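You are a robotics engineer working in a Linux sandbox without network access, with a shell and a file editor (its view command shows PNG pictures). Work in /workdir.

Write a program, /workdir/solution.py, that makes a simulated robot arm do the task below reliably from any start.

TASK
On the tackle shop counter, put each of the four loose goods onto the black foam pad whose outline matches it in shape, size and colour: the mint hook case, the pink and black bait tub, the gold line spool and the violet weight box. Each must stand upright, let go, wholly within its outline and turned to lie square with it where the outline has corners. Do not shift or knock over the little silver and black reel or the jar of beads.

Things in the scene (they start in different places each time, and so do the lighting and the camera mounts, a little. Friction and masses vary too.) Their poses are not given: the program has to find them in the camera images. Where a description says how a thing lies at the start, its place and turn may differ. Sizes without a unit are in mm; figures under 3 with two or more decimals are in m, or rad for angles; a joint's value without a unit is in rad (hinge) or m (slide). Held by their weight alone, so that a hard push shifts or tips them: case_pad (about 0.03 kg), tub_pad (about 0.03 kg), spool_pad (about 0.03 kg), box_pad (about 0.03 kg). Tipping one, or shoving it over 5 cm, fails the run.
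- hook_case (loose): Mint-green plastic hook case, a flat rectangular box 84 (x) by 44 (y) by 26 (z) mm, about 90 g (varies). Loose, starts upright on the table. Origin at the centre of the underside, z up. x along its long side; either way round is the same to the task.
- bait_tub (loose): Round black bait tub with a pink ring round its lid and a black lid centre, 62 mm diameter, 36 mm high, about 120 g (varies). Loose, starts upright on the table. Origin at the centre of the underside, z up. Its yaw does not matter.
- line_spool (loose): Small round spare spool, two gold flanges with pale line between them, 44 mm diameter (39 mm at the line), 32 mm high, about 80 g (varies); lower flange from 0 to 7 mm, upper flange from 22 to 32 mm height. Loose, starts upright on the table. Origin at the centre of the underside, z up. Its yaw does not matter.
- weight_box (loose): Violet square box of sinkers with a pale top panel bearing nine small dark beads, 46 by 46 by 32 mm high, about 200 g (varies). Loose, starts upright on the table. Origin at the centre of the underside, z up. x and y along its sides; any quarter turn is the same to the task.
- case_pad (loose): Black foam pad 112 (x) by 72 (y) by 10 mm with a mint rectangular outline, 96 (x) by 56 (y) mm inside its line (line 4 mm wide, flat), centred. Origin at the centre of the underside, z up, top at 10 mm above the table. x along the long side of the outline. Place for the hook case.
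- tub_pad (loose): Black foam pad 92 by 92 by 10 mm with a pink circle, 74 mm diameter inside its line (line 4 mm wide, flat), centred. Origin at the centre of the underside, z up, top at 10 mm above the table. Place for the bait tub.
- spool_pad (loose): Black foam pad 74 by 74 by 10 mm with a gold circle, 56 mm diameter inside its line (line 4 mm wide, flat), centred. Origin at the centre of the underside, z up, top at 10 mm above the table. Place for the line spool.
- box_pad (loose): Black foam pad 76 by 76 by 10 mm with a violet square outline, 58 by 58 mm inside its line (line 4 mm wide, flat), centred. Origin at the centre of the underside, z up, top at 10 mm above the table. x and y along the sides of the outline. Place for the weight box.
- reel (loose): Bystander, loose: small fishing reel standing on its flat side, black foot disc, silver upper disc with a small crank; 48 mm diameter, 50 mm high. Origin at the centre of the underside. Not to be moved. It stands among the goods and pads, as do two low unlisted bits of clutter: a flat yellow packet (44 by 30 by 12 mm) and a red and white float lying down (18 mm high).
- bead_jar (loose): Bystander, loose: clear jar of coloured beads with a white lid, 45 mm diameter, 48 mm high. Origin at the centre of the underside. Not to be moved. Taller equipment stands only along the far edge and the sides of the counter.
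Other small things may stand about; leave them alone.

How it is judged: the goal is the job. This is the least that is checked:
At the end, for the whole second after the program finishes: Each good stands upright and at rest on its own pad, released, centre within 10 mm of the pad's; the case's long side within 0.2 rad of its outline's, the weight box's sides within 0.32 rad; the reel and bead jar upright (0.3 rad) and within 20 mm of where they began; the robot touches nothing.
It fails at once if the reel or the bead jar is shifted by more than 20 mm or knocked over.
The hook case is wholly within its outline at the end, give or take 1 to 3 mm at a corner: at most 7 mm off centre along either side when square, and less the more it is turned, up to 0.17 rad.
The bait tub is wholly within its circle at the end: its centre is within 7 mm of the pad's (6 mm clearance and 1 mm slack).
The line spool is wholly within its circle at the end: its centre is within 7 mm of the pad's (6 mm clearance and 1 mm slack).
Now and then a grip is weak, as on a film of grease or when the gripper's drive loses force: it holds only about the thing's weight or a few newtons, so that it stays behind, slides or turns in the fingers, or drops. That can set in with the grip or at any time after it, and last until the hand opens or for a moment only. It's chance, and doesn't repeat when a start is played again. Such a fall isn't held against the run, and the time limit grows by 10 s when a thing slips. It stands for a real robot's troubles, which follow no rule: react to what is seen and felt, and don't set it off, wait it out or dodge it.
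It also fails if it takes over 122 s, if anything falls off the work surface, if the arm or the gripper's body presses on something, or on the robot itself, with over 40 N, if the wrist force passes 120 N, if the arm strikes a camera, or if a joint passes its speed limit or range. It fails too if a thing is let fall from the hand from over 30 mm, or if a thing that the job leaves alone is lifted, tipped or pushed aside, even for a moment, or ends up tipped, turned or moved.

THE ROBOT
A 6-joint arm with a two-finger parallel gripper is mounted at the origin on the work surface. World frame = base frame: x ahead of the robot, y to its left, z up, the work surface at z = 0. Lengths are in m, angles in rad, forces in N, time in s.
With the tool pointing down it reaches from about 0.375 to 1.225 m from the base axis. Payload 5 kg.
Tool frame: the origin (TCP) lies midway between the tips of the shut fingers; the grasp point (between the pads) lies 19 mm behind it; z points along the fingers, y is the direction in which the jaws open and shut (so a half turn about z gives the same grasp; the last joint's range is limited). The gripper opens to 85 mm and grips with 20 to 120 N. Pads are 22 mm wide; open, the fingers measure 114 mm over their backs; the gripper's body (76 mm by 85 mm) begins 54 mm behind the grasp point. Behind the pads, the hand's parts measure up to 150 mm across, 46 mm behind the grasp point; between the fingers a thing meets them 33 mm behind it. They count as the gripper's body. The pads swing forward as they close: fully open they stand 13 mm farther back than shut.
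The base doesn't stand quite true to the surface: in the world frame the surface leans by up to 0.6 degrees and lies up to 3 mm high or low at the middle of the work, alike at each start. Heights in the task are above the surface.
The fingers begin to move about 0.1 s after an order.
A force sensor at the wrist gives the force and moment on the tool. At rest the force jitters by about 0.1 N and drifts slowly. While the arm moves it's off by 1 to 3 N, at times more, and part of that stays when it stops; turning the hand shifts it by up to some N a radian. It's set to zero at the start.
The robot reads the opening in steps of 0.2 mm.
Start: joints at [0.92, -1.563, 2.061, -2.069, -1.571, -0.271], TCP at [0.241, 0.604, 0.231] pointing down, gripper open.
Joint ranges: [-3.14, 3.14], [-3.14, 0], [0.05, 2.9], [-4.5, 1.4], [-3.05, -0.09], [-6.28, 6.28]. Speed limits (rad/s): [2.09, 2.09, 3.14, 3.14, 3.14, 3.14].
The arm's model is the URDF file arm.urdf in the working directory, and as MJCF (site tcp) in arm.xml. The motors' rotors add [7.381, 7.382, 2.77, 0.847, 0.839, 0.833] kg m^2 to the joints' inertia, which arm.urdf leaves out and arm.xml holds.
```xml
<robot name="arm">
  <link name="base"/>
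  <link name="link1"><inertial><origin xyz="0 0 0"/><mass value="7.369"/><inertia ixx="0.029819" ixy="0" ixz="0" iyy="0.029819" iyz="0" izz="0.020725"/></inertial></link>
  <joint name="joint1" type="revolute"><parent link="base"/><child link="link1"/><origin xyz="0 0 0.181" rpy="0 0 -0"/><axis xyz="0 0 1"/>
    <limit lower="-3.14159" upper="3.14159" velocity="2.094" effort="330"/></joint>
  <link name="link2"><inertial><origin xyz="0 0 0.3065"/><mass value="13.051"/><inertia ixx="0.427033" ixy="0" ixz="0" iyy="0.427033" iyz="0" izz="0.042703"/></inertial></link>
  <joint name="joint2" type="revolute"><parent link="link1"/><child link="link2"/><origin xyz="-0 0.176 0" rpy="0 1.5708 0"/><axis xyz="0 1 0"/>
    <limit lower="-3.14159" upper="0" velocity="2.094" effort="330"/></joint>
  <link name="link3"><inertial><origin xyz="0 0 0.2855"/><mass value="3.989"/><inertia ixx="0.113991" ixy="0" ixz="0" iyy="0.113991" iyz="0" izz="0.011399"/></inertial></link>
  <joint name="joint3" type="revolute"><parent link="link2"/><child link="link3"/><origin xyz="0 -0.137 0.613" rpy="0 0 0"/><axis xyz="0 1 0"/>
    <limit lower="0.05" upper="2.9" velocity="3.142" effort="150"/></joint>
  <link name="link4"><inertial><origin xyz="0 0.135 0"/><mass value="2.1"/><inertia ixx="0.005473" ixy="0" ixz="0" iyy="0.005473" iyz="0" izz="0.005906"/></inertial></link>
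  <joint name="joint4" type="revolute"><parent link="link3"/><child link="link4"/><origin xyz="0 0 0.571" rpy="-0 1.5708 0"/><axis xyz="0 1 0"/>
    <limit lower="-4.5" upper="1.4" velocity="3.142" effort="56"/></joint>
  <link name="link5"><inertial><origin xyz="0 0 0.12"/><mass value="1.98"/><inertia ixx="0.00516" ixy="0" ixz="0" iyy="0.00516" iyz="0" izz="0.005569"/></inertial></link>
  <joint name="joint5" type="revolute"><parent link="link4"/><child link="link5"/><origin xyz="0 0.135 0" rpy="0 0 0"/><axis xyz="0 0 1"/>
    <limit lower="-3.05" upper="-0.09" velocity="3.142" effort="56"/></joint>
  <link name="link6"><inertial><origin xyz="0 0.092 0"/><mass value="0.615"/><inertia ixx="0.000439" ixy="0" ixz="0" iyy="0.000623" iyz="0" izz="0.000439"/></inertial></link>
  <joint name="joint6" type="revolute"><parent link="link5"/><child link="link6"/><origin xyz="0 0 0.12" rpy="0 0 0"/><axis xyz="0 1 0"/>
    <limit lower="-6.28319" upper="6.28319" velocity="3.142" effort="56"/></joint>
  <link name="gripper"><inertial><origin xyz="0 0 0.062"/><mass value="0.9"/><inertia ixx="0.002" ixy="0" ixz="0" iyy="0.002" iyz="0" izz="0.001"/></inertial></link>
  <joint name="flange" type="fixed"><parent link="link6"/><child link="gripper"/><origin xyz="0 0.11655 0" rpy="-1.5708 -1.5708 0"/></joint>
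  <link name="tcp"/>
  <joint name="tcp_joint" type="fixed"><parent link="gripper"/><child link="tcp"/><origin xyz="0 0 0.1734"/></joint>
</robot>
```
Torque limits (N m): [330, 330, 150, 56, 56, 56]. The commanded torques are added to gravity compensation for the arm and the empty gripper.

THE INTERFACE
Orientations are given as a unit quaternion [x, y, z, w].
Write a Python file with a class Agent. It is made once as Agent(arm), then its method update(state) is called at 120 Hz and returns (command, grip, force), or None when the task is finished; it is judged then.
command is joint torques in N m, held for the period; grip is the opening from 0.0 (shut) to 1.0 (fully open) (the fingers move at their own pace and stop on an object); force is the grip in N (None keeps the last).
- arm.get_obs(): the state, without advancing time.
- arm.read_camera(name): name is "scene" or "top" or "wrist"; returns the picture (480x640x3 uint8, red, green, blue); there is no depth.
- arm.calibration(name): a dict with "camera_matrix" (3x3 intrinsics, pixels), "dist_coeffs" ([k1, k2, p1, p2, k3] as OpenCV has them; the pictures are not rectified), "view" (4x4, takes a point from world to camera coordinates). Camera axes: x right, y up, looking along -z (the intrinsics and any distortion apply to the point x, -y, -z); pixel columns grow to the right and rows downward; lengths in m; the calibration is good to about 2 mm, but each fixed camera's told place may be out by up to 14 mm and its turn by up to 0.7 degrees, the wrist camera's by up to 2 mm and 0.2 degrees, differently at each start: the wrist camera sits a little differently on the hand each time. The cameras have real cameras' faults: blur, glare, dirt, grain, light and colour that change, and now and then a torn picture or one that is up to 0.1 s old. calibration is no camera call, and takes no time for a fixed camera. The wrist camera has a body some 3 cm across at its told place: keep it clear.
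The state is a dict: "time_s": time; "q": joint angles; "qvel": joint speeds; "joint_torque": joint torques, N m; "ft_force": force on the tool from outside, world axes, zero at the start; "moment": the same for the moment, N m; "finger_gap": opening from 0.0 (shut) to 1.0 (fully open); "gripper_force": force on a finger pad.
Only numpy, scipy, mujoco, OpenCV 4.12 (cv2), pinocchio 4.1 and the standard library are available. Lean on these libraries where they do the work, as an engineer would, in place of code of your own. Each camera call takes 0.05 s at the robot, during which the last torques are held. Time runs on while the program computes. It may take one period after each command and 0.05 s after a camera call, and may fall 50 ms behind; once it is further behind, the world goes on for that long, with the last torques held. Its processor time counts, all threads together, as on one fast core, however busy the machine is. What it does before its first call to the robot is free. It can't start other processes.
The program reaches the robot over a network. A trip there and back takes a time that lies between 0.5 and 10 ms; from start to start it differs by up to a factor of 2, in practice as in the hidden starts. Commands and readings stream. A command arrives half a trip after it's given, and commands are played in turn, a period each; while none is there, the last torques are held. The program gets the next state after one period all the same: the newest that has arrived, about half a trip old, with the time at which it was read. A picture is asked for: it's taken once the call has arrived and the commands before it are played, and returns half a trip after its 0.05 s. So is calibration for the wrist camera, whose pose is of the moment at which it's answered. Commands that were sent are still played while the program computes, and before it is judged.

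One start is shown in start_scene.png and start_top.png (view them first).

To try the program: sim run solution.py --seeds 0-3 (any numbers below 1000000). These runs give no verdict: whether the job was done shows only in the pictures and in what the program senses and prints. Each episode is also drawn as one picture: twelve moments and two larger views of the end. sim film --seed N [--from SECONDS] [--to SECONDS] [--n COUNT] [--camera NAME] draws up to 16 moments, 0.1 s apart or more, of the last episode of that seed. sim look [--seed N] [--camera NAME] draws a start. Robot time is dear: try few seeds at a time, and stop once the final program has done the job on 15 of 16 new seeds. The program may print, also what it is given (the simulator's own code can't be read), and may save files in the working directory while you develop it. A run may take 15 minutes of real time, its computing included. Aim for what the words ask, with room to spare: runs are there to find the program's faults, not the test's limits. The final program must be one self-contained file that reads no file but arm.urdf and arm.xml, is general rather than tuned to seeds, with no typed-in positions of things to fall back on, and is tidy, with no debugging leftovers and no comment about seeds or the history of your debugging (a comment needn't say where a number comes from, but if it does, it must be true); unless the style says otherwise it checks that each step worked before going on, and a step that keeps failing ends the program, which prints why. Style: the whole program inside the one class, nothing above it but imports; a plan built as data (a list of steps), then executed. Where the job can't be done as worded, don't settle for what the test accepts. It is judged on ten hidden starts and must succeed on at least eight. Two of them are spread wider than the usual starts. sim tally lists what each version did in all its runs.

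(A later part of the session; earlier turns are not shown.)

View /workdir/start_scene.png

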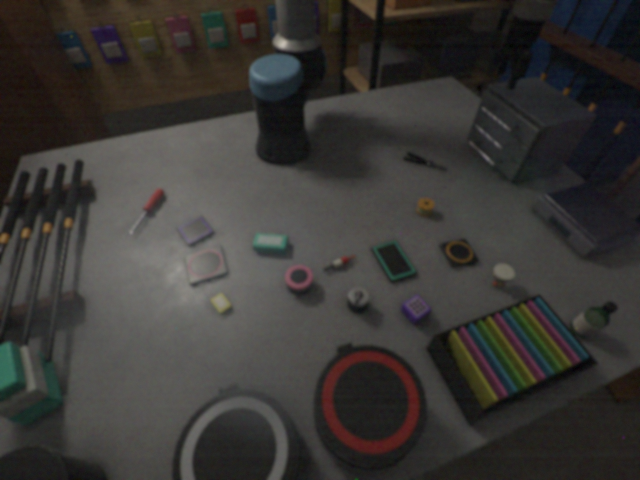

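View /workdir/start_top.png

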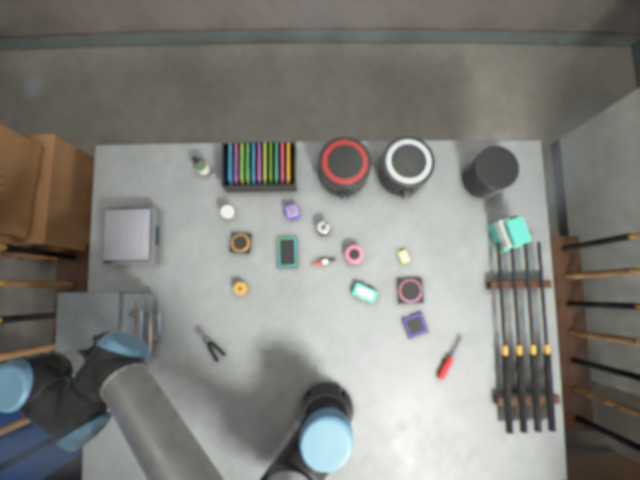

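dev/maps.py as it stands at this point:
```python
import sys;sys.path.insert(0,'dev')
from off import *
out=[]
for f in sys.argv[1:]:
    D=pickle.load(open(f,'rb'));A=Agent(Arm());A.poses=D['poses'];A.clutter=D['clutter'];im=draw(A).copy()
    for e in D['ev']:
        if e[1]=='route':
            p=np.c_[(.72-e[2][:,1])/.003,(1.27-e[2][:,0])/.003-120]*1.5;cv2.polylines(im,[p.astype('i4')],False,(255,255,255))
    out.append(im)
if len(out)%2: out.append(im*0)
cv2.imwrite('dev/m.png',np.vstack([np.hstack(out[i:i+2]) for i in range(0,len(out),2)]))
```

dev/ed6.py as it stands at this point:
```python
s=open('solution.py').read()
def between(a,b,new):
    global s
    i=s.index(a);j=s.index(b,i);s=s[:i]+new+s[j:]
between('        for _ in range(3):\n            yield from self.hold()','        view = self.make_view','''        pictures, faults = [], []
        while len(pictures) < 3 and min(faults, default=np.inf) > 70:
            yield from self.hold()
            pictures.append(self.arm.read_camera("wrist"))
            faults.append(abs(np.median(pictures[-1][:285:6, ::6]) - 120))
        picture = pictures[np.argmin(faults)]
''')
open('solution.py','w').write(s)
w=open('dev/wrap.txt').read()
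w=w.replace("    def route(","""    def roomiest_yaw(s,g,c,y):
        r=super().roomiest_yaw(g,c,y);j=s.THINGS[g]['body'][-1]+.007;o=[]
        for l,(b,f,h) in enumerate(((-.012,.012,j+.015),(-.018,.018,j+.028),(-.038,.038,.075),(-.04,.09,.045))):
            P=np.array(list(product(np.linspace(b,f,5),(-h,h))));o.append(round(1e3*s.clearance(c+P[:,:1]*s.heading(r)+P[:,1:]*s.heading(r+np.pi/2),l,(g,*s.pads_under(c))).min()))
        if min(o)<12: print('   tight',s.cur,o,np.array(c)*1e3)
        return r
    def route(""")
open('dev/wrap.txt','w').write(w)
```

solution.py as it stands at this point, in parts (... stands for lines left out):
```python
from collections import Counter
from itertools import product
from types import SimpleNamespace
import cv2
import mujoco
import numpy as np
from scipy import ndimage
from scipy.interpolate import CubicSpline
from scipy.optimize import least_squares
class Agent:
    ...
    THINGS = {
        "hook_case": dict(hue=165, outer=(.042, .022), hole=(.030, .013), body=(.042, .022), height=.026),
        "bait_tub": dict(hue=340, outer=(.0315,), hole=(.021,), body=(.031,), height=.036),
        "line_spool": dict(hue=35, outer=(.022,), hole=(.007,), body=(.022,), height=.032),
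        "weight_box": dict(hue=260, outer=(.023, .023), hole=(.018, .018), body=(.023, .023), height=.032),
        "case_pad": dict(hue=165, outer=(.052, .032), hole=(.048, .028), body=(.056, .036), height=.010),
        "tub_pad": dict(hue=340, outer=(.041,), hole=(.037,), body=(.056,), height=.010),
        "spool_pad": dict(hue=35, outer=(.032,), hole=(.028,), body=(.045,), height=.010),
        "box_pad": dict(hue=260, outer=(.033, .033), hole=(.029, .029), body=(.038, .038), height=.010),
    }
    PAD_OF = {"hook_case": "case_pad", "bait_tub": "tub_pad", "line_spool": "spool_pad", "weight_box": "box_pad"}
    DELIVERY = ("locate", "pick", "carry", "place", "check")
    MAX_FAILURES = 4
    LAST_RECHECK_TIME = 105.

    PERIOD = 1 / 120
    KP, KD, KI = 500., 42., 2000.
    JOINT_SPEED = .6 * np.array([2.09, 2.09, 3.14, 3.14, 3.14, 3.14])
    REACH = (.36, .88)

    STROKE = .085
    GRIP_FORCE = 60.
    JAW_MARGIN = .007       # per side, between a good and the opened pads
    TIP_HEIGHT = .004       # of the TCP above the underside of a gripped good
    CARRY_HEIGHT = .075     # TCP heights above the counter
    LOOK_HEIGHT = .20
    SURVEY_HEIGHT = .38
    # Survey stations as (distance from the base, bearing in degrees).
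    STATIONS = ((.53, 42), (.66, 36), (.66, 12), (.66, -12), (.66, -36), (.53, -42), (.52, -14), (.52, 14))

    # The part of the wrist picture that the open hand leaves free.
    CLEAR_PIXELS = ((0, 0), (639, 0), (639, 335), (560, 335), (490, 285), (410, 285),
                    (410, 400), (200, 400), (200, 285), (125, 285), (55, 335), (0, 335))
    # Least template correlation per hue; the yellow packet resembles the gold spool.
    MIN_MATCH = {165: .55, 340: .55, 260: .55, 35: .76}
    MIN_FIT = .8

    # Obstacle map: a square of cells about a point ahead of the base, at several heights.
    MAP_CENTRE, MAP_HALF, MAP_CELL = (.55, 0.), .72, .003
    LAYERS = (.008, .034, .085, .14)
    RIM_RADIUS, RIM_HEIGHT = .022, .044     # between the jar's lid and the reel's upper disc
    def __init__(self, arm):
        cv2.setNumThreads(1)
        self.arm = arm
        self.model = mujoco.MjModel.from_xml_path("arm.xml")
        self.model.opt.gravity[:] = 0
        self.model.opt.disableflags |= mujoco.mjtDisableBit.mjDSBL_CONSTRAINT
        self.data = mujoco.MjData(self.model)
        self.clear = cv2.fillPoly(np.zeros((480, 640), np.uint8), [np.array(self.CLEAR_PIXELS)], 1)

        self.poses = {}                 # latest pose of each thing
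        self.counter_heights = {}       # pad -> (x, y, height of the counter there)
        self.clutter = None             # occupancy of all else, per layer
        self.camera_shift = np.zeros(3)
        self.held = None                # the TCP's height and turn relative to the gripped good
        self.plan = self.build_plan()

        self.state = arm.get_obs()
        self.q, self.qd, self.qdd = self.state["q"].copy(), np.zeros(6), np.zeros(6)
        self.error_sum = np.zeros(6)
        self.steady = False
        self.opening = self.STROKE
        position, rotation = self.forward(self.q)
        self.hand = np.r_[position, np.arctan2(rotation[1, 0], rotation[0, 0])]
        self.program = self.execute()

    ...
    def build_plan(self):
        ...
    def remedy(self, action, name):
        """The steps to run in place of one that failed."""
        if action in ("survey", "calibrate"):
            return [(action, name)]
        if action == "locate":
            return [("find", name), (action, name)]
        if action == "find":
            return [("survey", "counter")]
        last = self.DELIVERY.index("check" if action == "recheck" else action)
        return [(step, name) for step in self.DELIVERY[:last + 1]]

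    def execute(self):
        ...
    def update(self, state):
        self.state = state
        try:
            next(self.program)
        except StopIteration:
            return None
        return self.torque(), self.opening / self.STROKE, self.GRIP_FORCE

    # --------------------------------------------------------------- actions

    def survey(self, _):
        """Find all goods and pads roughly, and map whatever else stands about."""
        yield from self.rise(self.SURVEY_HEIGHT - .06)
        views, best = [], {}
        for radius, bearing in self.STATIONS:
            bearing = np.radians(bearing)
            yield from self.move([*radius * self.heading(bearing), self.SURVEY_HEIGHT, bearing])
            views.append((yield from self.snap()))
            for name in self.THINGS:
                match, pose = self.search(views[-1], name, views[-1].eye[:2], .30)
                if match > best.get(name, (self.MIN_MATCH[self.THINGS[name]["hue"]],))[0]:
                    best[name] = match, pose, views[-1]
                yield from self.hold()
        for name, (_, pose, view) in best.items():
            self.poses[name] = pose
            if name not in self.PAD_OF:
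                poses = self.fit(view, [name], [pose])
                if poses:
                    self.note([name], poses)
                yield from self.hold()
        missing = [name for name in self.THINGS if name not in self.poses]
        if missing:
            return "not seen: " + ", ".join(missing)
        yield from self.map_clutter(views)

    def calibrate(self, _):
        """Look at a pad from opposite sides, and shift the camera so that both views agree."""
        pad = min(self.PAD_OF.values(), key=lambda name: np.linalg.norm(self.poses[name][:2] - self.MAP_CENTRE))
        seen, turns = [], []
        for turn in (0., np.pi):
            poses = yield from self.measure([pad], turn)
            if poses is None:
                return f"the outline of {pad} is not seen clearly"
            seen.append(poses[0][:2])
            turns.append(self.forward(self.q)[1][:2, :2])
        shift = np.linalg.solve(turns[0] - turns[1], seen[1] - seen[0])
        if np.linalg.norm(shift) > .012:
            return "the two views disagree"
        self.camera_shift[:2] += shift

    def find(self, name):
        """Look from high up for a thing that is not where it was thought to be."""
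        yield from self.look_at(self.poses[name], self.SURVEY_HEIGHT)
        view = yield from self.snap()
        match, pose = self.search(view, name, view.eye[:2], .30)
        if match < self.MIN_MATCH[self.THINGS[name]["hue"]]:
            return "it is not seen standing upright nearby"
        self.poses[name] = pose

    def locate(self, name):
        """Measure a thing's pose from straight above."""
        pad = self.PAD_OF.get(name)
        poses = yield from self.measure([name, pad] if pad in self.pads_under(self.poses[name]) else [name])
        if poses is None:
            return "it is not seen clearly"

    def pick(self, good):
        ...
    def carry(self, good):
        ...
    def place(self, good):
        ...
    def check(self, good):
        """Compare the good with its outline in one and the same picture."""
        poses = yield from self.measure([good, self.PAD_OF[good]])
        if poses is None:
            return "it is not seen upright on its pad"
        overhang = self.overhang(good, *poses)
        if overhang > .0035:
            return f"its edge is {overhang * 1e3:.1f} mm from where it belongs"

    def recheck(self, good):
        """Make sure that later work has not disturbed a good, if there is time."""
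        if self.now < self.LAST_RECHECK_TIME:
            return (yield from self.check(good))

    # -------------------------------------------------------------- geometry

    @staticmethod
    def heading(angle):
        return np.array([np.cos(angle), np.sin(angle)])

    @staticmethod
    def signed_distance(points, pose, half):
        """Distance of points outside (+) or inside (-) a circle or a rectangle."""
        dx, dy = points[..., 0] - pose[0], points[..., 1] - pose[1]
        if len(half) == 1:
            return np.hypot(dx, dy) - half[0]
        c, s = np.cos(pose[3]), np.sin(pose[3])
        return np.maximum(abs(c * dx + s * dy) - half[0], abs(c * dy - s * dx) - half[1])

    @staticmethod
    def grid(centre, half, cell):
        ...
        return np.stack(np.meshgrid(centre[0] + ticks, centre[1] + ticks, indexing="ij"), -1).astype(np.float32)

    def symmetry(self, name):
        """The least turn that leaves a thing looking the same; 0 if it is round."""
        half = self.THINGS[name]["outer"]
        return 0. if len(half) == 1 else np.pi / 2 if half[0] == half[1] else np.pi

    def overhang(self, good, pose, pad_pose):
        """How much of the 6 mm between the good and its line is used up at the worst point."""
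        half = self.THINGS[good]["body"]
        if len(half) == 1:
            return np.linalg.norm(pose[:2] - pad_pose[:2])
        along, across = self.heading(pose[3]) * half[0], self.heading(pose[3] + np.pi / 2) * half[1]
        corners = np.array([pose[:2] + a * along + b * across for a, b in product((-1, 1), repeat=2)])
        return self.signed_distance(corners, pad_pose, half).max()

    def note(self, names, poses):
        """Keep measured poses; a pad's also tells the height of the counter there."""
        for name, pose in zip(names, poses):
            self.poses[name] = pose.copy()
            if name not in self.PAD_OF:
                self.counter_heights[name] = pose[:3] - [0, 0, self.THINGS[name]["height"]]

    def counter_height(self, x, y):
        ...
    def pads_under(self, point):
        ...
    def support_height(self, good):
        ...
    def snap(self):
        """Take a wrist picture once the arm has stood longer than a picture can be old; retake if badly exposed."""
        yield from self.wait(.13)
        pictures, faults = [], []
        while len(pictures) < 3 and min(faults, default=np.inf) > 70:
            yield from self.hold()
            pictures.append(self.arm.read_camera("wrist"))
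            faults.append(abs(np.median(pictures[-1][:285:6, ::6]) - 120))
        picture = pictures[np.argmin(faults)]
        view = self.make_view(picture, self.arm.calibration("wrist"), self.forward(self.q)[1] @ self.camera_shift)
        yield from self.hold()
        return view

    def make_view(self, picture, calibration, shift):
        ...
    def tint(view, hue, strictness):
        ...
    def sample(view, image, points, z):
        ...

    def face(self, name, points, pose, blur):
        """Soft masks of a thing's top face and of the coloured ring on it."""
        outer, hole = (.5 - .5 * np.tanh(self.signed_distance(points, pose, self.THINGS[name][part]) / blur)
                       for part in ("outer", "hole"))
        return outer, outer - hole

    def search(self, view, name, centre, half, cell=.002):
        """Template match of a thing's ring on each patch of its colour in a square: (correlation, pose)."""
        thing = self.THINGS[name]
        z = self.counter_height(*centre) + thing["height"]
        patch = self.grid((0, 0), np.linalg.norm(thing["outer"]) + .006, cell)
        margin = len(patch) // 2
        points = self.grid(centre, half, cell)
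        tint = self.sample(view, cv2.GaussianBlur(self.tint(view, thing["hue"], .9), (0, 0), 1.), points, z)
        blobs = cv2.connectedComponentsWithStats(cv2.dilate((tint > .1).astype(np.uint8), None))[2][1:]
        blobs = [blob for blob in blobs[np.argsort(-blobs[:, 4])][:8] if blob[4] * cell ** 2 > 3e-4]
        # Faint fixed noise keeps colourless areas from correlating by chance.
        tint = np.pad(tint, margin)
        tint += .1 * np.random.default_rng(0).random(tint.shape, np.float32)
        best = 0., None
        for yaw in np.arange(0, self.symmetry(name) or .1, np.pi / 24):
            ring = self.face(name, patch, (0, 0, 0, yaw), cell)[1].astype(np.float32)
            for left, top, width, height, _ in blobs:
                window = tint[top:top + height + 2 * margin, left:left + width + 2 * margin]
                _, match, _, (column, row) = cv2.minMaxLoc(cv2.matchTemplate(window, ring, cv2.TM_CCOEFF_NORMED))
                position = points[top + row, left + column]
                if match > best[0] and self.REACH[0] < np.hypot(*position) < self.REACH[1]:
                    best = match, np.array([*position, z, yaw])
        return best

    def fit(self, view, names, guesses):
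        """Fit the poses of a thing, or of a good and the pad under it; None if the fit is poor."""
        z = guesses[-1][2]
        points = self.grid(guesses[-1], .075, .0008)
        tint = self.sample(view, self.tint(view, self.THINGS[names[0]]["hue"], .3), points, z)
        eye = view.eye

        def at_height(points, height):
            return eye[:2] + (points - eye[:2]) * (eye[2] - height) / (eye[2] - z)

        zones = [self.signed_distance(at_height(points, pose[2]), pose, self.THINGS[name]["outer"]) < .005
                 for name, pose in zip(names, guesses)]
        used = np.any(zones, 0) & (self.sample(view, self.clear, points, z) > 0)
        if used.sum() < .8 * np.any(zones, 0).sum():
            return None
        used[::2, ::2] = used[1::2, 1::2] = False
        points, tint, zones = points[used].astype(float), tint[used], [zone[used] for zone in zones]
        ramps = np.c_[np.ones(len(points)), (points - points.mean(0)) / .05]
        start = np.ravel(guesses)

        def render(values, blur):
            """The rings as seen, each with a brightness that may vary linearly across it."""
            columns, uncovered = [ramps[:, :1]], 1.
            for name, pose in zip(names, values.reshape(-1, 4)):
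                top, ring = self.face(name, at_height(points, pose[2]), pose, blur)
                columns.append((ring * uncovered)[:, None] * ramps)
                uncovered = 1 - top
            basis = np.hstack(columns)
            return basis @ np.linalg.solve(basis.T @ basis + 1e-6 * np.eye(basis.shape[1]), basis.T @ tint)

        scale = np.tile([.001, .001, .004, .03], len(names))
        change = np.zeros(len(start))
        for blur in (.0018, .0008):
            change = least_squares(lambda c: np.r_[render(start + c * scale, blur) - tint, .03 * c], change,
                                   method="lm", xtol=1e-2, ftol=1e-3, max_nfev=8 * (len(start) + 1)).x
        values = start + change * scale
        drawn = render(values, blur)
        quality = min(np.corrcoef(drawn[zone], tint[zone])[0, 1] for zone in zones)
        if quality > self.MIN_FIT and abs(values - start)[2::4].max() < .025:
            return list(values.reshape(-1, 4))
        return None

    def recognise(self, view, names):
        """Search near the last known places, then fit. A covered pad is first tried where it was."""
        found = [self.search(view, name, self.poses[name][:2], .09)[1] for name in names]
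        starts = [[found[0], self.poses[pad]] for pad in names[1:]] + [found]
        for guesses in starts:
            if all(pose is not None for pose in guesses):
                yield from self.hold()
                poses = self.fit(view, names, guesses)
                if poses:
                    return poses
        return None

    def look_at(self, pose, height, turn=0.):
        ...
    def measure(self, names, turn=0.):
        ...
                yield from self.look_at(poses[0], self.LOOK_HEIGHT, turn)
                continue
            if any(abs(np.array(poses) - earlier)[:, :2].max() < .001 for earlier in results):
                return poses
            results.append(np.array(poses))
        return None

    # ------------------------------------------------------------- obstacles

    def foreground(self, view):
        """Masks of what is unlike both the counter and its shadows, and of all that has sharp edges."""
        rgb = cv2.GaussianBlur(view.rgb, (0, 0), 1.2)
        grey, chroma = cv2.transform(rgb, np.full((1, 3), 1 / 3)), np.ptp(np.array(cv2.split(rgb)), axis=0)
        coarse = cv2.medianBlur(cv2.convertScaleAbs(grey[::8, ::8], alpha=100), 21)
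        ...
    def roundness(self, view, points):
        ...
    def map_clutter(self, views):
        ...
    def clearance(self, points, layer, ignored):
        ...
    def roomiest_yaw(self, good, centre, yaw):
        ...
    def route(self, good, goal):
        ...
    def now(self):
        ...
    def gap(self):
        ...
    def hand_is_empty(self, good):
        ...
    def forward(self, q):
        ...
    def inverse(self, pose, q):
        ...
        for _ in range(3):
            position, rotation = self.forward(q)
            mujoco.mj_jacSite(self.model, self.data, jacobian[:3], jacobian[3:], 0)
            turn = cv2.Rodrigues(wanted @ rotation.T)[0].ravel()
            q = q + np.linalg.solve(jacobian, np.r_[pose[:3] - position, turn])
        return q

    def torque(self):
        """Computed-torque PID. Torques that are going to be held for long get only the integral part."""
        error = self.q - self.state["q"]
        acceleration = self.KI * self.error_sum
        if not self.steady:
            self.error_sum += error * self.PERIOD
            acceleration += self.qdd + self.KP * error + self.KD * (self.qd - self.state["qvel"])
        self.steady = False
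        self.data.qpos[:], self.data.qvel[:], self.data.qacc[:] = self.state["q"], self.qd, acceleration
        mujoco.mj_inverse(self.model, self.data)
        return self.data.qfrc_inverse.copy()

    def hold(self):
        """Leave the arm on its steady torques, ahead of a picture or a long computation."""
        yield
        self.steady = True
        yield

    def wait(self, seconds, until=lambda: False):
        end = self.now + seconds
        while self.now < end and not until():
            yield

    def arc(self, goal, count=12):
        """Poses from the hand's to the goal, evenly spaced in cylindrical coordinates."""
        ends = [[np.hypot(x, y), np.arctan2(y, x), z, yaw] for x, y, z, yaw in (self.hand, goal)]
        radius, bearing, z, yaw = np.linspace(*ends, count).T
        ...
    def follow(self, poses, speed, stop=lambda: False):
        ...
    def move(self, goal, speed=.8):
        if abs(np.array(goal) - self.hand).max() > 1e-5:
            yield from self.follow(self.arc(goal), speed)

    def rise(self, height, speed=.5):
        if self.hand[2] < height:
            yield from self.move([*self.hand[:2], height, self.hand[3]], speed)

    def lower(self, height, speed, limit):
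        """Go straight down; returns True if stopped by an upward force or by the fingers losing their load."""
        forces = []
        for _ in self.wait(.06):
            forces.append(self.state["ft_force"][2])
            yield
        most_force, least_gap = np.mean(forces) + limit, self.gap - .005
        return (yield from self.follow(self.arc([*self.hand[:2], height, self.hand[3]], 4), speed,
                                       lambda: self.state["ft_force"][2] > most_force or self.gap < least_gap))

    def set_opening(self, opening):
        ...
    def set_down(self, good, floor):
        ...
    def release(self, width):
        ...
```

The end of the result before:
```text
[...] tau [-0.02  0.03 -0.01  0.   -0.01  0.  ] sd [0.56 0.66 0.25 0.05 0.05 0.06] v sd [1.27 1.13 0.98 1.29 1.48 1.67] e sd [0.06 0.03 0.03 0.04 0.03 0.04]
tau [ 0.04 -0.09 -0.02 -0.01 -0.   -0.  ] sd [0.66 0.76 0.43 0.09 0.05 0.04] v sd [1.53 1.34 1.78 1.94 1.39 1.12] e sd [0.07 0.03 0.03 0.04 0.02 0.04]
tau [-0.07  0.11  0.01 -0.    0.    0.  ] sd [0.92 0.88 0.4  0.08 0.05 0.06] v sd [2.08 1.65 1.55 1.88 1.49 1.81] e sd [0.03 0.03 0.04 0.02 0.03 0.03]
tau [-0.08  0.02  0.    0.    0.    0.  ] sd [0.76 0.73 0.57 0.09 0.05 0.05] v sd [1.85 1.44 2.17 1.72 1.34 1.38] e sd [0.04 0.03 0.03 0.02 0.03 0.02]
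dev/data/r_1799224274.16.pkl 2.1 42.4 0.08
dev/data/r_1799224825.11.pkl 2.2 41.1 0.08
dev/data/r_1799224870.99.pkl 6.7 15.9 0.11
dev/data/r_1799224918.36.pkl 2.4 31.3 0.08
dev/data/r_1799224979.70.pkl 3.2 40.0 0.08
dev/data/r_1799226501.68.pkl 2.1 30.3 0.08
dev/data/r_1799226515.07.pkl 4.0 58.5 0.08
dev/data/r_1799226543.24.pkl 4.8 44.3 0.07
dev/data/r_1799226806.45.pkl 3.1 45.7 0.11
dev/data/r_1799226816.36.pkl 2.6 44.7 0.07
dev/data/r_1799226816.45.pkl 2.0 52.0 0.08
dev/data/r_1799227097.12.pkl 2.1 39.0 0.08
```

```bash
cd /workdir; python dev/maps.py dev/data/r_1799226816.36.pkl dev/data/r_1799226816.45.pkl dev/data/r_1799226806.45.pkl dev/data/r_1799227097.12.pkl dev/data/r_1799226543.24.pkl dev/data/r_1799226515.07.pkl; cp dev/m.png dev/f.png; sim film --seed 22 --from 21.6 --to 23.2 --n 6 --camera wrist;  sim film --seed 60 --from 73 --to 77 --n 6 --camera scene
```

View /workdir/dev/f.png

```text
picture: /workdir/pics/part_1_22.png
picture: /workdir/pics/part_2_60.png
```

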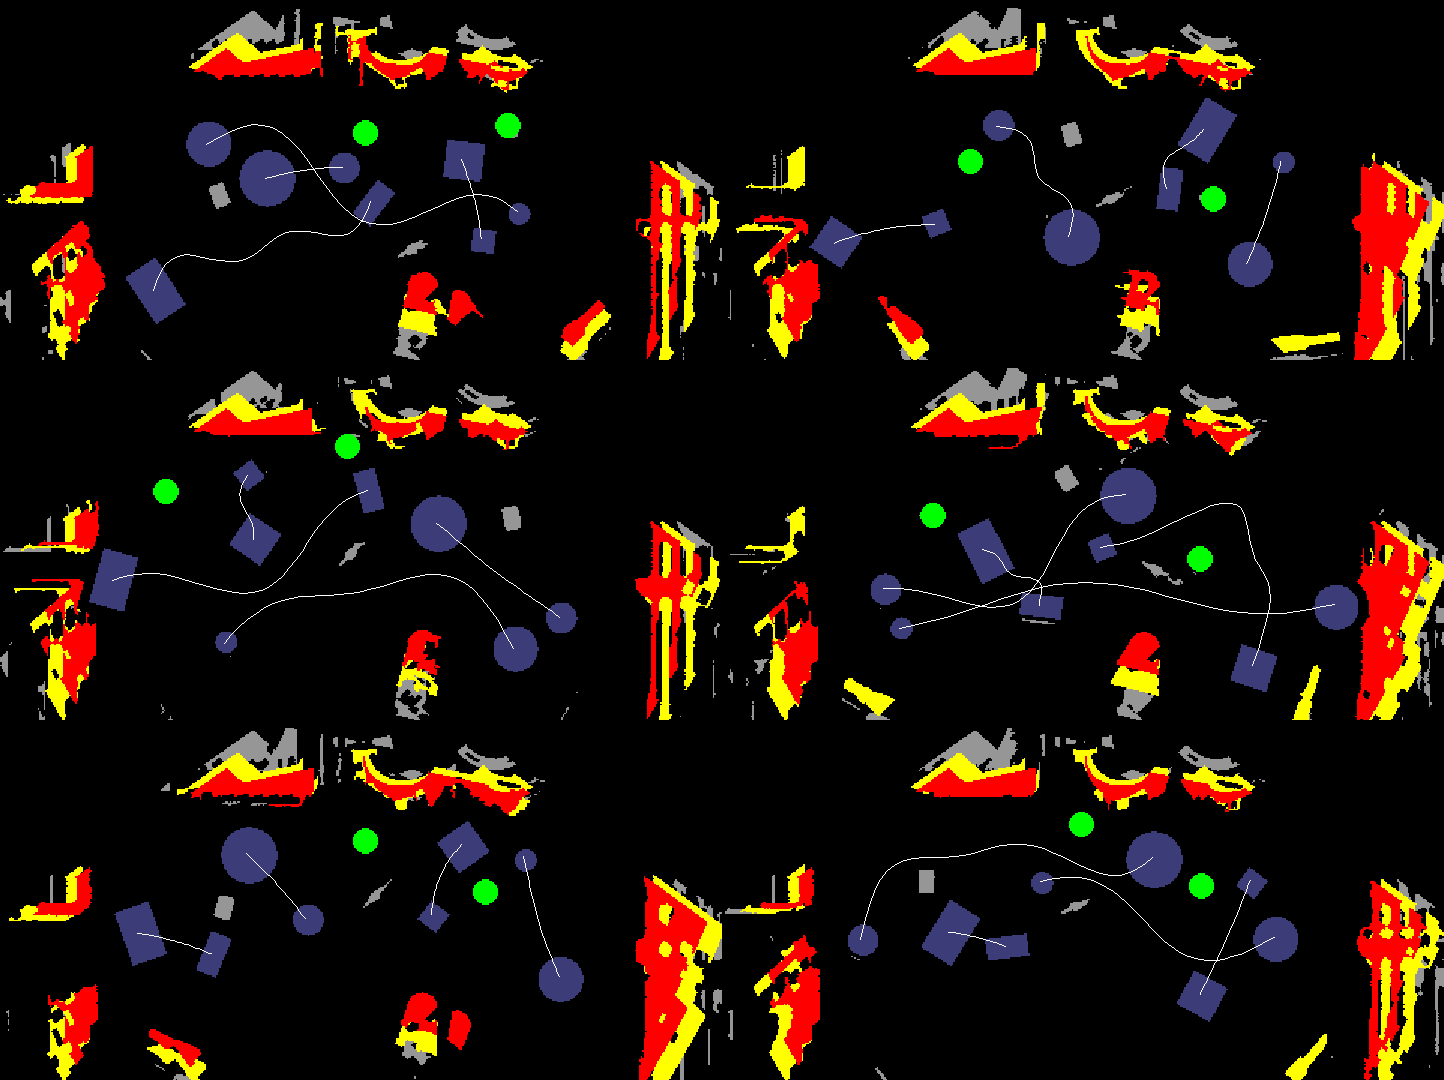

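```bash
cd /workdir; cat > dev/ed7.py <<'E'
s=open('solution.py').read()
def between(a,b,new):
    global s
    i=s.index(a);j=s.index(b,i);s=s[:i]+new+s[j:]
def rep(a,b):
    global s
    assert a in s,a
    s=s.replace(a,b)
rep("    PERIOD = 1 / 120\n    KP, KD, KI = 500., 42., 2000.\n","    KP, KD = 500., 42.\n")
rep("        self.error_sum = np.zeros(6)\n        self.steady = False\n","        self.coasting = False\n")
between('    def torque(','    def wait(','''    def torque(self):
        """Computed-torque PD, on top of the robot's own gravity compensation."""
        if self.coasting:
            self.coasting = False
            return np.zeros(6)
        q, qvel = self.state["q"], self.state["qvel"]
        self.data.qpos[:], self.data.qvel[:] = q, self.qd
        self.data.qacc[:] = self.qdd + self.KP * (self.q - q) + self.KD * (self.qd - qvel)
        mujoco.mj_inverse(self.model, self.data)
        return self.data.qfrc_inverse.copy()

    def settled(self):
        return abs(self.q - self.state["q"]).max() < .0012 and abs(self.state["qvel"]).max() < .005

    def hold(self):
        """Come to rest and send no torque: the last one stays on during a picture or a long computation."""
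        yield
        yield from self.wait(.6, until=self.settled)
        self.coasting = True
        yield

''')
rep('''        if action == "find":
            return [("survey", "counter")]''','''        if action == "find":
            return [("survey", name)]''')
between('    def survey(','    def calibrate(','''    def survey(self, subject):
        """Sweep the counter for one lost thing, or at first for all goods and pads and whatever else stands about."""
        names = [subject] if subject in self.THINGS else list(self.THINGS)
        yield from self.open_aloft(self.SURVEY_HEIGHT - .06)
        views, best = [], {}
        for radius, bearing in self.STATIONS:
            bearing = np.radians(bearing)
            yield from self.move([*radius * self.heading(bearing), self.SURVEY_HEIGHT, bearing])
            view = yield from self.snap()
            views.append(view)
            for name in names:
                match, pose = self.search(view, name, view.eye[:2], .30)
                if match > best.get(name, (self.least_match(name),))[0]:
                    best[name] = match, pose, view
                yield from self.hold()
        for name, (_, pose, view) in best.items():
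            self.poses[name] = pose
            if name not in self.PAD_OF:
                self.note(self.fit(view, {name: pose}))
                yield from self.hold()
        missing = [name for name in names if name not in best and (name == subject or name not in self.poses)]
        if missing:
            return "not seen standing upright: " + ", ".join(missing)
        if self.clutter is None:
            yield from self.map_clutter(views)

''')
rep('''            poses = yield from self.measure([pad], turn)
            if poses is None:''','''            poses = yield from self.measure(pad, turn)
            if not poses:''')
rep("seen.append(poses[0][:2])","seen.append(poses[pad][:2])")
rep('self.MIN_MATCH[self.THINGS[name]["hue"]]:','self.least_match(name):')
between('    # Least template corr','    MIN_FIT','')
rep('''    def search(self''','''    @staticmethod
    def least_match(name):
        """The spool needs a closer match than the rest, because the yellow packet resembles it."""
        return .76 if name == "line_spool" else .55

    def search(self''')
between('        pad = self.PAD_OF.get(name)\n        poses = yield','    def pick(','''        if not (yield from self.measure(name)):
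            return "it is not seen clearly"

''')
between('        poses = yield from self.measure([good','    def recheck','''        poses = yield from self.measure(good)
        if self.PAD_OF[good] not in poses:
            return "it is not seen upright on its pad"
        offset = self.offset(good, poses[good], poses[self.PAD_OF[good]])
        if offset > self.MAX_OFFSET:
            return f"its edge is {offset * 1e3:.1f} mm from where it belongs"
        print(f"{self.now:.1f} s: {good} is on its pad, within {offset * 1e3:.1f} mm")

''')
rep("def overhang(","def offset(")
rep("    MAX_FAILURES = 4\n","    MAX_OFFSET = .0035      # of the 6 mm between a centred good and its line\n    MAX_FAILURES = 4\n")
rep("def note(self, names, poses):","def note(self, poses):")
rep("for name, pose in zip(names, poses):\n            self.poses","for name, pose in poses.items():\n            self.poses")
between('    def fit(','        eye = view.eye','''    def fit(self, view, guesses):
        """Refine the pose of a thing, or of a good and the pad under it; empty if the fit is poor."""
        names, guesses = list(guesses), np.array(list(guesses.values()))
        z = guesses[-1, 2]
        points = self.grid(guesses.mean(0), .075 + np.ptp(guesses[:, :2], axis=0).max() / 2, .0008)
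        tint = self.sample(view, self.tint(view, self.THINGS[names[0]]["hue"], .3), points, z)
''')
rep("sum():\n            return None\n        used","sum():\n            return {}\n        used")
rep("start = np.ravel(guesses)","start = guesses.ravel()")
rep('''            return list(values.reshape(-1, 4))
        return None''','''            return dict(zip(names, values.reshape(-1, 4)))
        return {}''')
between('    def recognise(','    # ------------------------------------------------------------- obstacles','''    def recognise(self, view, name):
        """Search near a thing's last known place and fit it; a good at its pad is fitted together with it."""
        pose = self.search(view, name, self.poses[name][:2], .09)[1]
        if pose is None:
            return {}
        starts, pad = [{name: pose}], self.PAD_OF.get(name)
        if pad and (self.signed_distance(pose, self.poses[pad], self.THINGS[pad]["outer"])
                    < np.linalg.norm(self.THINGS[name]["outer"]) + .005):
            pad_poses = self.poses[pad], self.search(view, pad, self.poses[pad][:2], .09)[1]
            starts[:0] = [{name: pose, pad: pad_pose} for pad_pose in pad_poses if pad_pose is not None]
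        for guesses in starts:
            yield from self.hold()
            poses = self.fit(view, guesses)
            if poses:
                return poses
        return {}

    def look_at(self, pose, height, turn=0.):
        """Bring the camera over a point."""
        yield from self.open_aloft(self.LOOK_HEIGHT)
        yaw = np.arctan2(pose[1], pose[0]) + turn
        yield from self.move([*pose[:2] - self.LOOK_SETBACK * self.heading(yaw), height, yaw])
        yield from self.wait(1., until=lambda: self.gap > self.STROKE - .004)

    def measure(self, name, turn=0.):
        """Poses of a thing, and of its pad if that is at it, on which two pictures from above agree."""
        yield from self.look_at(self.poses[name], self.LOOK_HEIGHT, turn)
        results = []
        for attempt in range(6):
            view = yield from self.snap()
            poses = yield from self.recognise(view, name)
            yield from self.hold()
            self.note(poses)
            if not poses:
                if attempt >= 2 and not results:
                    break
                # Glare and lens dirt move with the camera, so try again with it turned.
                yield from self.look_at(self.poses[name], self.LOOK_HEIGHT + .03, turn + .5 * (-1) ** attempt)
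            elif np.linalg.norm(poses[name][:2] - view.eye[:2]) > .025:
                yield from self.look_at(poses[name], self.LOOK_HEIGHT, turn)
            elif any(earlier.keys() == poses.keys() and all(abs(earlier[key] - poses[key])[:2].max() < .001
                                                            for key in poses) for earlier in results):
                return poses
            else:
                results.append(poses)
        return {}

''')
rep("    SURVEY_HEIGHT = .38\n","    SURVEY_HEIGHT = .38\n    LOOK_SETBACK = .058     # of the TCP from a thing, to have the camera about above it\n")
rep('''    def lower(self''','''    def open_aloft(self, height):
        """Take the empty hand up, then open it out of the camera's way."""
        yield from self.rise(height)
        self.opening = self.STROKE

    def lower(self''')
rep("        yield from self.wait(.13)\n","        yield from self.wait(.6, until=self.settled)\n        yield from self.wait(.13)\n")
open('solution.py','w').write(s)

w=open('dev/wrap.txt').read()
w=w.replace("s.overhang(","s.offset(").replace("if a not in('carry','locate') or r:","if a not in('carry','locate','check') or r:")
w=w.replace("def fit(s,v,n,g):\n        r=super().fit(v,n,g)\n        if r is None: print(f'   {s.now:.1f} poor fit',n,","def fit(s,v,g):\n        r=super().fit(v,g)\n        if not r: print(f'   {s.now:.1f} poor fit',list(g),")
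w=w.replace("pics=s.pics,","pics=s.pics[:64],").replace("; print(f)","; print(f, 'max err mrad', abs(np.array(s.L)[:,4:10]).max()*1e3)")
open('dev/wrap.txt','w').write(w)
open('dev/drop.txt','w').write('''
Logged = Agent
class Agent(Logged):
    def follow(s,poses,speed,stop=lambda:False):
        g=super().follow(poses,speed,stop)
        if not hasattr(s,'todo'):
            k=int(s.poses['hook_case'][0]*1e4)%2 if s.clutter is not None else None
            if k is not None: s.todo={'line_spool':.5,'hook_case':.8} if k else {'weight_box':.5,'bait_tub':.82}
        if s.cur[0]=='carry' and s.cur[1] in s.todo:
            at=poses[int(s.todo.pop(s.cur[1])*32)];t=None
            for _ in g:
                if t is None and np.linalg.norm(s.forward(s.q)[0][:2]-at[:2])<.012: t=s.now;s.opening=s.gap+.004;print('   rehearsed drop',s.cur,round(t,1))
                if t and s.now>t+.3: s.opening=0.
                yield
            return False
        return (yield from g)
''')
E
python dev/ed7.py; cat solution.py dev/wrap.txt > dev/logged.py; cat dev/logged.py dev/drop.txt > dev/drops.py; python -m pyflakes solution.py 2>&1 | head; (sim run dev/logged.py --seeds 24 > dev/o1.txt 2>&1; sim run dev/drops.py --seeds 70-72 > dev/o2.txt 2>&1); cat dev/o1.txt dev/o2.txt
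```

```text
seed 24: ran (87.07 s, 0.4 s of it while the program computed)
  peaks (forces smoothed over 0.04 s; joint_speed as a share of its limit): {'wrist_N': 17.05, 'joint_speed': 0.6}
  printed:
    10.3 survey counter 
    15.8 calibrate camera (array([-1.5, -0.9,  0. ]), [1.6, 2.0, 3.2, 4.9])
    26.8 pick hook_case gap 42.5 F 63 tip 4.0
    32.8 place hook_case felt True at 7.0 above goal (v 0.025)
    34.5 s: hook_case is on its pad, within 0.2 mm
       39.1 poor fit ['bait_tub'] pic 20
       40.1 poor fit ['bait_tub'] pic 21
    45.5 pick bait_tub gap 60.2 F 65 tip 4.0
    52.0 place bait_tub felt True at 8.3 above goal (v 0.025)
    53.6 s: bait_tub is on its pad, within 0.2 mm
    60.4 pick line_spool gap 41.8 F 61 tip 4.0
    64.6 place line_spool felt True at 7.1 above goal (v 0.025)
    66.6 s: line_spool is on its pad, within 0.2 mm
    73.5 pick weight_box gap 44.8 F 62 tip 4.0
    78.4 place weight_box felt True at 6.0 above goal (v 0.025)
    80.4 s: weight_box is on its pad, within 0.3 mm
    81.8 s: hook_case is on its pad, within 0.2 mm
    83.9 s: bait_tub is on its pad, within 0.1 mm
    85.8 s: line_spool is on its pad, within 0.1 mm
    85.8 s: all four goods are on their pads.
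    dev/data/r_1799227675.93.pkl max err mrad 1.841095844610674
seed 24 drawn, picture: /workdir/pics/film_21_24.png
1 run
seed 70: ran (102.44 s, 0.53 s of it while the program computed)
  peaks (forces smoothed over 0.04 s; joint_speed as a share of its limit): {'wrist_N': 15.96, 'joint_speed': 0.6}
  printed:
    9.9 survey counter 
    14.8 calibrate camera (array([ 0. , -1.1,  0. ]), [0.4, 2.1, 1.1, 4.9])
    23.8 pick hook_case gap 42.5 F 62 tip 4.0
       rehearsed drop ('carry', 'hook_case') 26.7
    28.3 carry hook_case 
    28.3 s: carry hook_case failed: it slipped out of the fingers
       tight ('pick', 'hook_case') [21, 62, 6, 30] [ 666.3 -115.1]
    38.1 pick hook_case gap 42.5 F 62 tip 4.0
    41.4 place hook_case felt True at 6.4 above goal (v 0.025)
    44.8 s: hook_case is on its pad, within 0.7 mm
    51.6 pick bait_tub gap 60.2 F 65 tip 4.0
    56.9 place bait_tub felt True at 6.1 above goal (v 0.025)
    58.1 s: bait_tub is on its pad, within 0.4 mm
    64.0 pick line_spool gap 41.8 F 63 tip 4.0
       rehearsed drop ('carry', 'line_spool') 65.2
    66.4 carry line_spool 
    66.4 s: carry line_spool failed: it slipped out of the fingers
    72.4 pick line_spool gap 41.8 F 63 tip 4.0
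    76.0 place line_spool felt True at 6.2 above goal (v 0.025)
       76.7 poor fit ['line_spool', 'spool_pad'] pic 34
    77.0 check line_spool (array([-5.7, -9.3, 30.3]), 'overhang 10.9')
    77.0 s: check line_spool failed: its edge is 10.9 mm from where it belongs
    80.8 pick line_spool gap 41.8 F 61 tip 4.0
    83.6 place line_spool felt True at 6.3 above goal (v 0.025)
    84.5 s: line_spool is on its pad, within 0.0 mm
    90.5 pick weight_box gap 44.8 F 62 tip 4.0
    95.1 place weight_box felt True at 6.2 above goal (v 0.025)
    96.5 s: weight_box is on its pad, within 0.2 mm
    98.3 s: hook_case is on its pad, within 0.7 mm
    99.9 s: bait_tub is on its pad, within 0.4 mm
    101.1 s: line_spool is on its pad, within 0.0 mm
    101.1 s: all four goods are on their pads.
    dev/data/r_1799228058.89.pkl max err mrad 1.960119592699261
seed 71: stopped at 132.01 s: out of time (132.01 s, 0.94 s of it while the program computed)
  peaks (forces smoothed over 0.04 s; joint_speed as a share of its limit): {'wrist_N': 15.44, 'joint_speed': 0.6}
  printed:
    10.2 survey counter 
    15.0 calibrate camera (array([ 0.8, -3.1,  0. ]), [-0.6, -4.0, 4.3, 6.1])
    26.5 pick hook_case gap 58.0 F 0 tip 4.0
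    26.5 s: pick hook_case failed: the grip was weak, so it was put back
    30.9 pick hook_case gap 42.5 F 62 tip 4.0
       rehearsed drop ('carry', 'hook_case') 31.6
    32.7 place hook_case felt True at 55.0 above goal (v 0.12)
    32.7 s: place hook_case failed: it slipped out of the fingers
    38.5 pick hook_case gap 42.5 F 61 tip 4.0
    41.4 place hook_case felt True at 6.2 above goal (v 0.025)
    42.9 s: hook_case is on its pad, within 0.8 mm
    49.9 pick bait_tub gap 60.2 F 65 tip 4.0
    57.2 place bait_tub felt True at 6.3 above goal (v 0.025)
    59.0 s: bait_tub is on its pad, within 0.4 mm
    66.1 pick line_spool gap 41.8 F 61 tip 4.0
       rehearsed drop ('carry', 'line_spool') 66.5
    67.7 place line_spool felt True at 55.0 above goal (v 0.12)
    67.7 s: place line_spool failed: it slipped out of the fingers
    73.7 pick line_spool gap 41.8 F 61 tip 4.0
    77.2 place line_spool felt True at 6.6 above goal (v 0.025)
       77.9 poor fit ['line_spool', 'spool_pad'] pic 35
       78.0 poor fit ['line_spool', 'spool_pad'] pic 35
       78.0 poor fit ['line_spool'] pic 35
       78.9 poor fit ['line_spool', 'spool_pad'] pic 36
       79.0 poor fit ['line_spool', 'spool_pad'] pic 36
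       79.0 poor fit ['line_spool'] pic 36
       80.3 poor fit ['line_spool', 'spool_pad'] pic 37
       80.4 poor fit ['line_spool', 'spool_pad'] pic 37
       80.4 poor fit ['line_spool'] pic 37
    80.4 check line_spool (array([ 0.,  0., 32.]), 'overhang 0.0')
    80.4 s: check line_spool failed: it is not seen upright on its pad
       81.3 poor fit ['line_spool', 'spool_pad'] pic 38
       81.3 poor fit ['line_spool', 'spool_pad'] pic 38
       81.4 poor fit ['line_spool'] pic 38
       82.3 poor fit ['line_spool', 'spool_pad'] pic 39
       82.3 poor fit ['line_spool', 'spool_pad'] pic 39
       82.4 poor fit ['line_spool'] pic 39
    87.3 pick line_spool gap 41.8 F 61 tip 4.0
    90.1 place line_spool felt True at 6.4 above goal (v 0.025)
       90.9 poor fit ['line_spool', 'spool_pad'] pic 42
       90.9 poor fit ['line_spool', 'spool_pad'] pic 42
       91.0 poor fit ['line_spool'] pic 42
       92.0 poor fit ['line_spool', 'spool_pad'] pic 43
       92.0 poor fit ['line_spool', 'spool_pad'] pic 43
       92.1 poor fit ['line_spool'] pic 43
       93.5 poor fit ['line_spool', 'spool_pad'] pic 44
       93.5 poor fit ['line_spool', 'spool_pad'] pic 44
       93.5 poor fit ['line_spool'] pic 44
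    93.5 check line_spool (array([ 0.,  0., 32.]), 'overhang 0.0')
    93.5 s: check line_spool failed: it is not seen upright on its pad
       94.4 poor fit ['line_spool', 'spool_pad'] pic 45
       94.4 poor fit ['line_spool', 'spool_pad'] pic 45
       94.4 poor fit ['line_spool'] pic 45
       95.3 poor fit ['line_spool', 'spool_pad'] pic 46
       95.4 poor fit ['line_spool', 'spool_pad'] pic 46
       95.4 poor fit ['line_spool'] pic 46
       96.8 poor fit ['line_spool', 'spool_pad'] pic 47
       96.8 poor fit ['line_spool', 'spool_pad'] pic 47
       96.8 poor fit ['line_spool'] pic 47
    96.9 locate line_spool 
    96.9 s: locate line_spool failed: it is not seen clearly
    97.7 find line_spool 
    97.7 s: find line_spool failed: it is not seen standing upright nearby
    106.9 survey line_spool 
       108.3 poor fit ['line_spool', 'spool_pad'] pic 57
       108.3 poor fit ['line_spool', 'spool_pad'] pic 57
       108.3 poor fit ['line_spool'] pic 57
       109.5 poor fit ['line_spool', 'spool_pad'] pic 59
       109.5 poor fit ['line_spool', 'spool_pad'] pic 59
       109.6 poor fit ['line_spool'] pic 59
       110.0 poor fit ['line_spool', 'spool_pad'] pic 60
    113.8 pick line_spool gap 41.8 F 61 tip 4.0
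    116.5 place line_spool felt True at 6.3 above goal (v 0.025)
       117.2 poor fit ['line_spool', 'spool_pad'] pic 61
       117.2 poor fit ['line_spool', 'spool_pad'] pic 61
       117.3 poor fit ['line_spool'] pic 61
       118.2 poor fit ['line_spool', 'spool_pad'] pic 62
       118.2 poor fit ['line_spool', 'spool_pad'] pic 62
       118.2 poor fit ['line_spool'] pic 62
    119.9 s: line_spool is on its pad, within 0.2 mm
       tight ('pick', 'weight_box') [30, 64, 28, 5] [455.4 475.2]
    128.7 pick weight_box gap 44.8 F 62 tip 4.0
seed 72: ran (106.47 s, 0.38 s of it while the program computed)
  peaks (forces smoothed over 0.04 s; joint_speed as a share of its limit): {'wrist_N': 19.6, 'joint_speed': 0.6}
  printed:
    9.9 survey counter 
    14.7 calibrate camera (array([-1.3, -3. ,  0. ]), [0.1, 1.4, 2.1, 3.0])
       pick felt True at 4.3 above goal (v 0.025)
    26.9 pick hook_case gap 58.0 F 0 tip 4.0
    26.9 s: pick hook_case failed: the grip was weak, so it was put back
    31.1 pick hook_case gap 42.5 F 61 tip 4.0
       rehearsed drop ('carry', 'hook_case') 33.4
    34.6 carry hook_case 
    34.6 s: carry hook_case failed: it slipped out of the fingers
    41.1 pick hook_case gap 42.5 F 61 tip 4.0
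    44.4 place hook_case felt True at 5.8 above goal (v 0.025)
    46.1 s: hook_case is on its pad, within 0.4 mm
    53.0 pick bait_tub gap 0.0 F 0 tip 4.0
    53.0 s: pick bait_tub failed: it slipped out of the fingers
    59.2 pick bait_tub gap 60.0 F 65 tip 4.0
    65.6 place bait_tub felt True at 9.0 above goal (v 0.025)
    69.1 s: bait_tub is on its pad, within 0.3 mm
    75.0 pick line_spool gap 41.8 F 61 tip 4.0
       rehearsed drop ('carry', 'line_spool') 76.4
    77.8 carry line_spool 
    77.8 s: carry line_spool failed: it slipped out of the fingers
    84.6 pick line_spool gap 41.8 F 61 tip 4.0
    88.0 place line_spool felt True at 6.3 above goal (v 0.025)
    89.3 s: line_spool is on its pad, within 0.1 mm
    95.7 pick weight_box gap 44.8 F 62 tip 4.0
    99.8 place weight_box felt True at 6.4 above goal (v 0.025)
    100.7 s: weight_box is on its pad, within 0.7 mm
    102.5 s: hook_case is on its pad, within 0.4 mm
    104.0 s: bait_tub is on its pad, within 0.4 mm
    105.2 s: line_spool is on its pad, within 0.1 mm
    105.2 s: all four goods are on their pads.
    dev/data/r_1799228103.55.pkl max err mrad 2.103405580835105
seed 70 drawn, picture: /workdir/pics/film_24_70.png
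seed 71 drawn, picture: /workdir/pics/film_24_71.png
seed 72 drawn, picture: /workdir/pics/film_24_72.png
3 run
```

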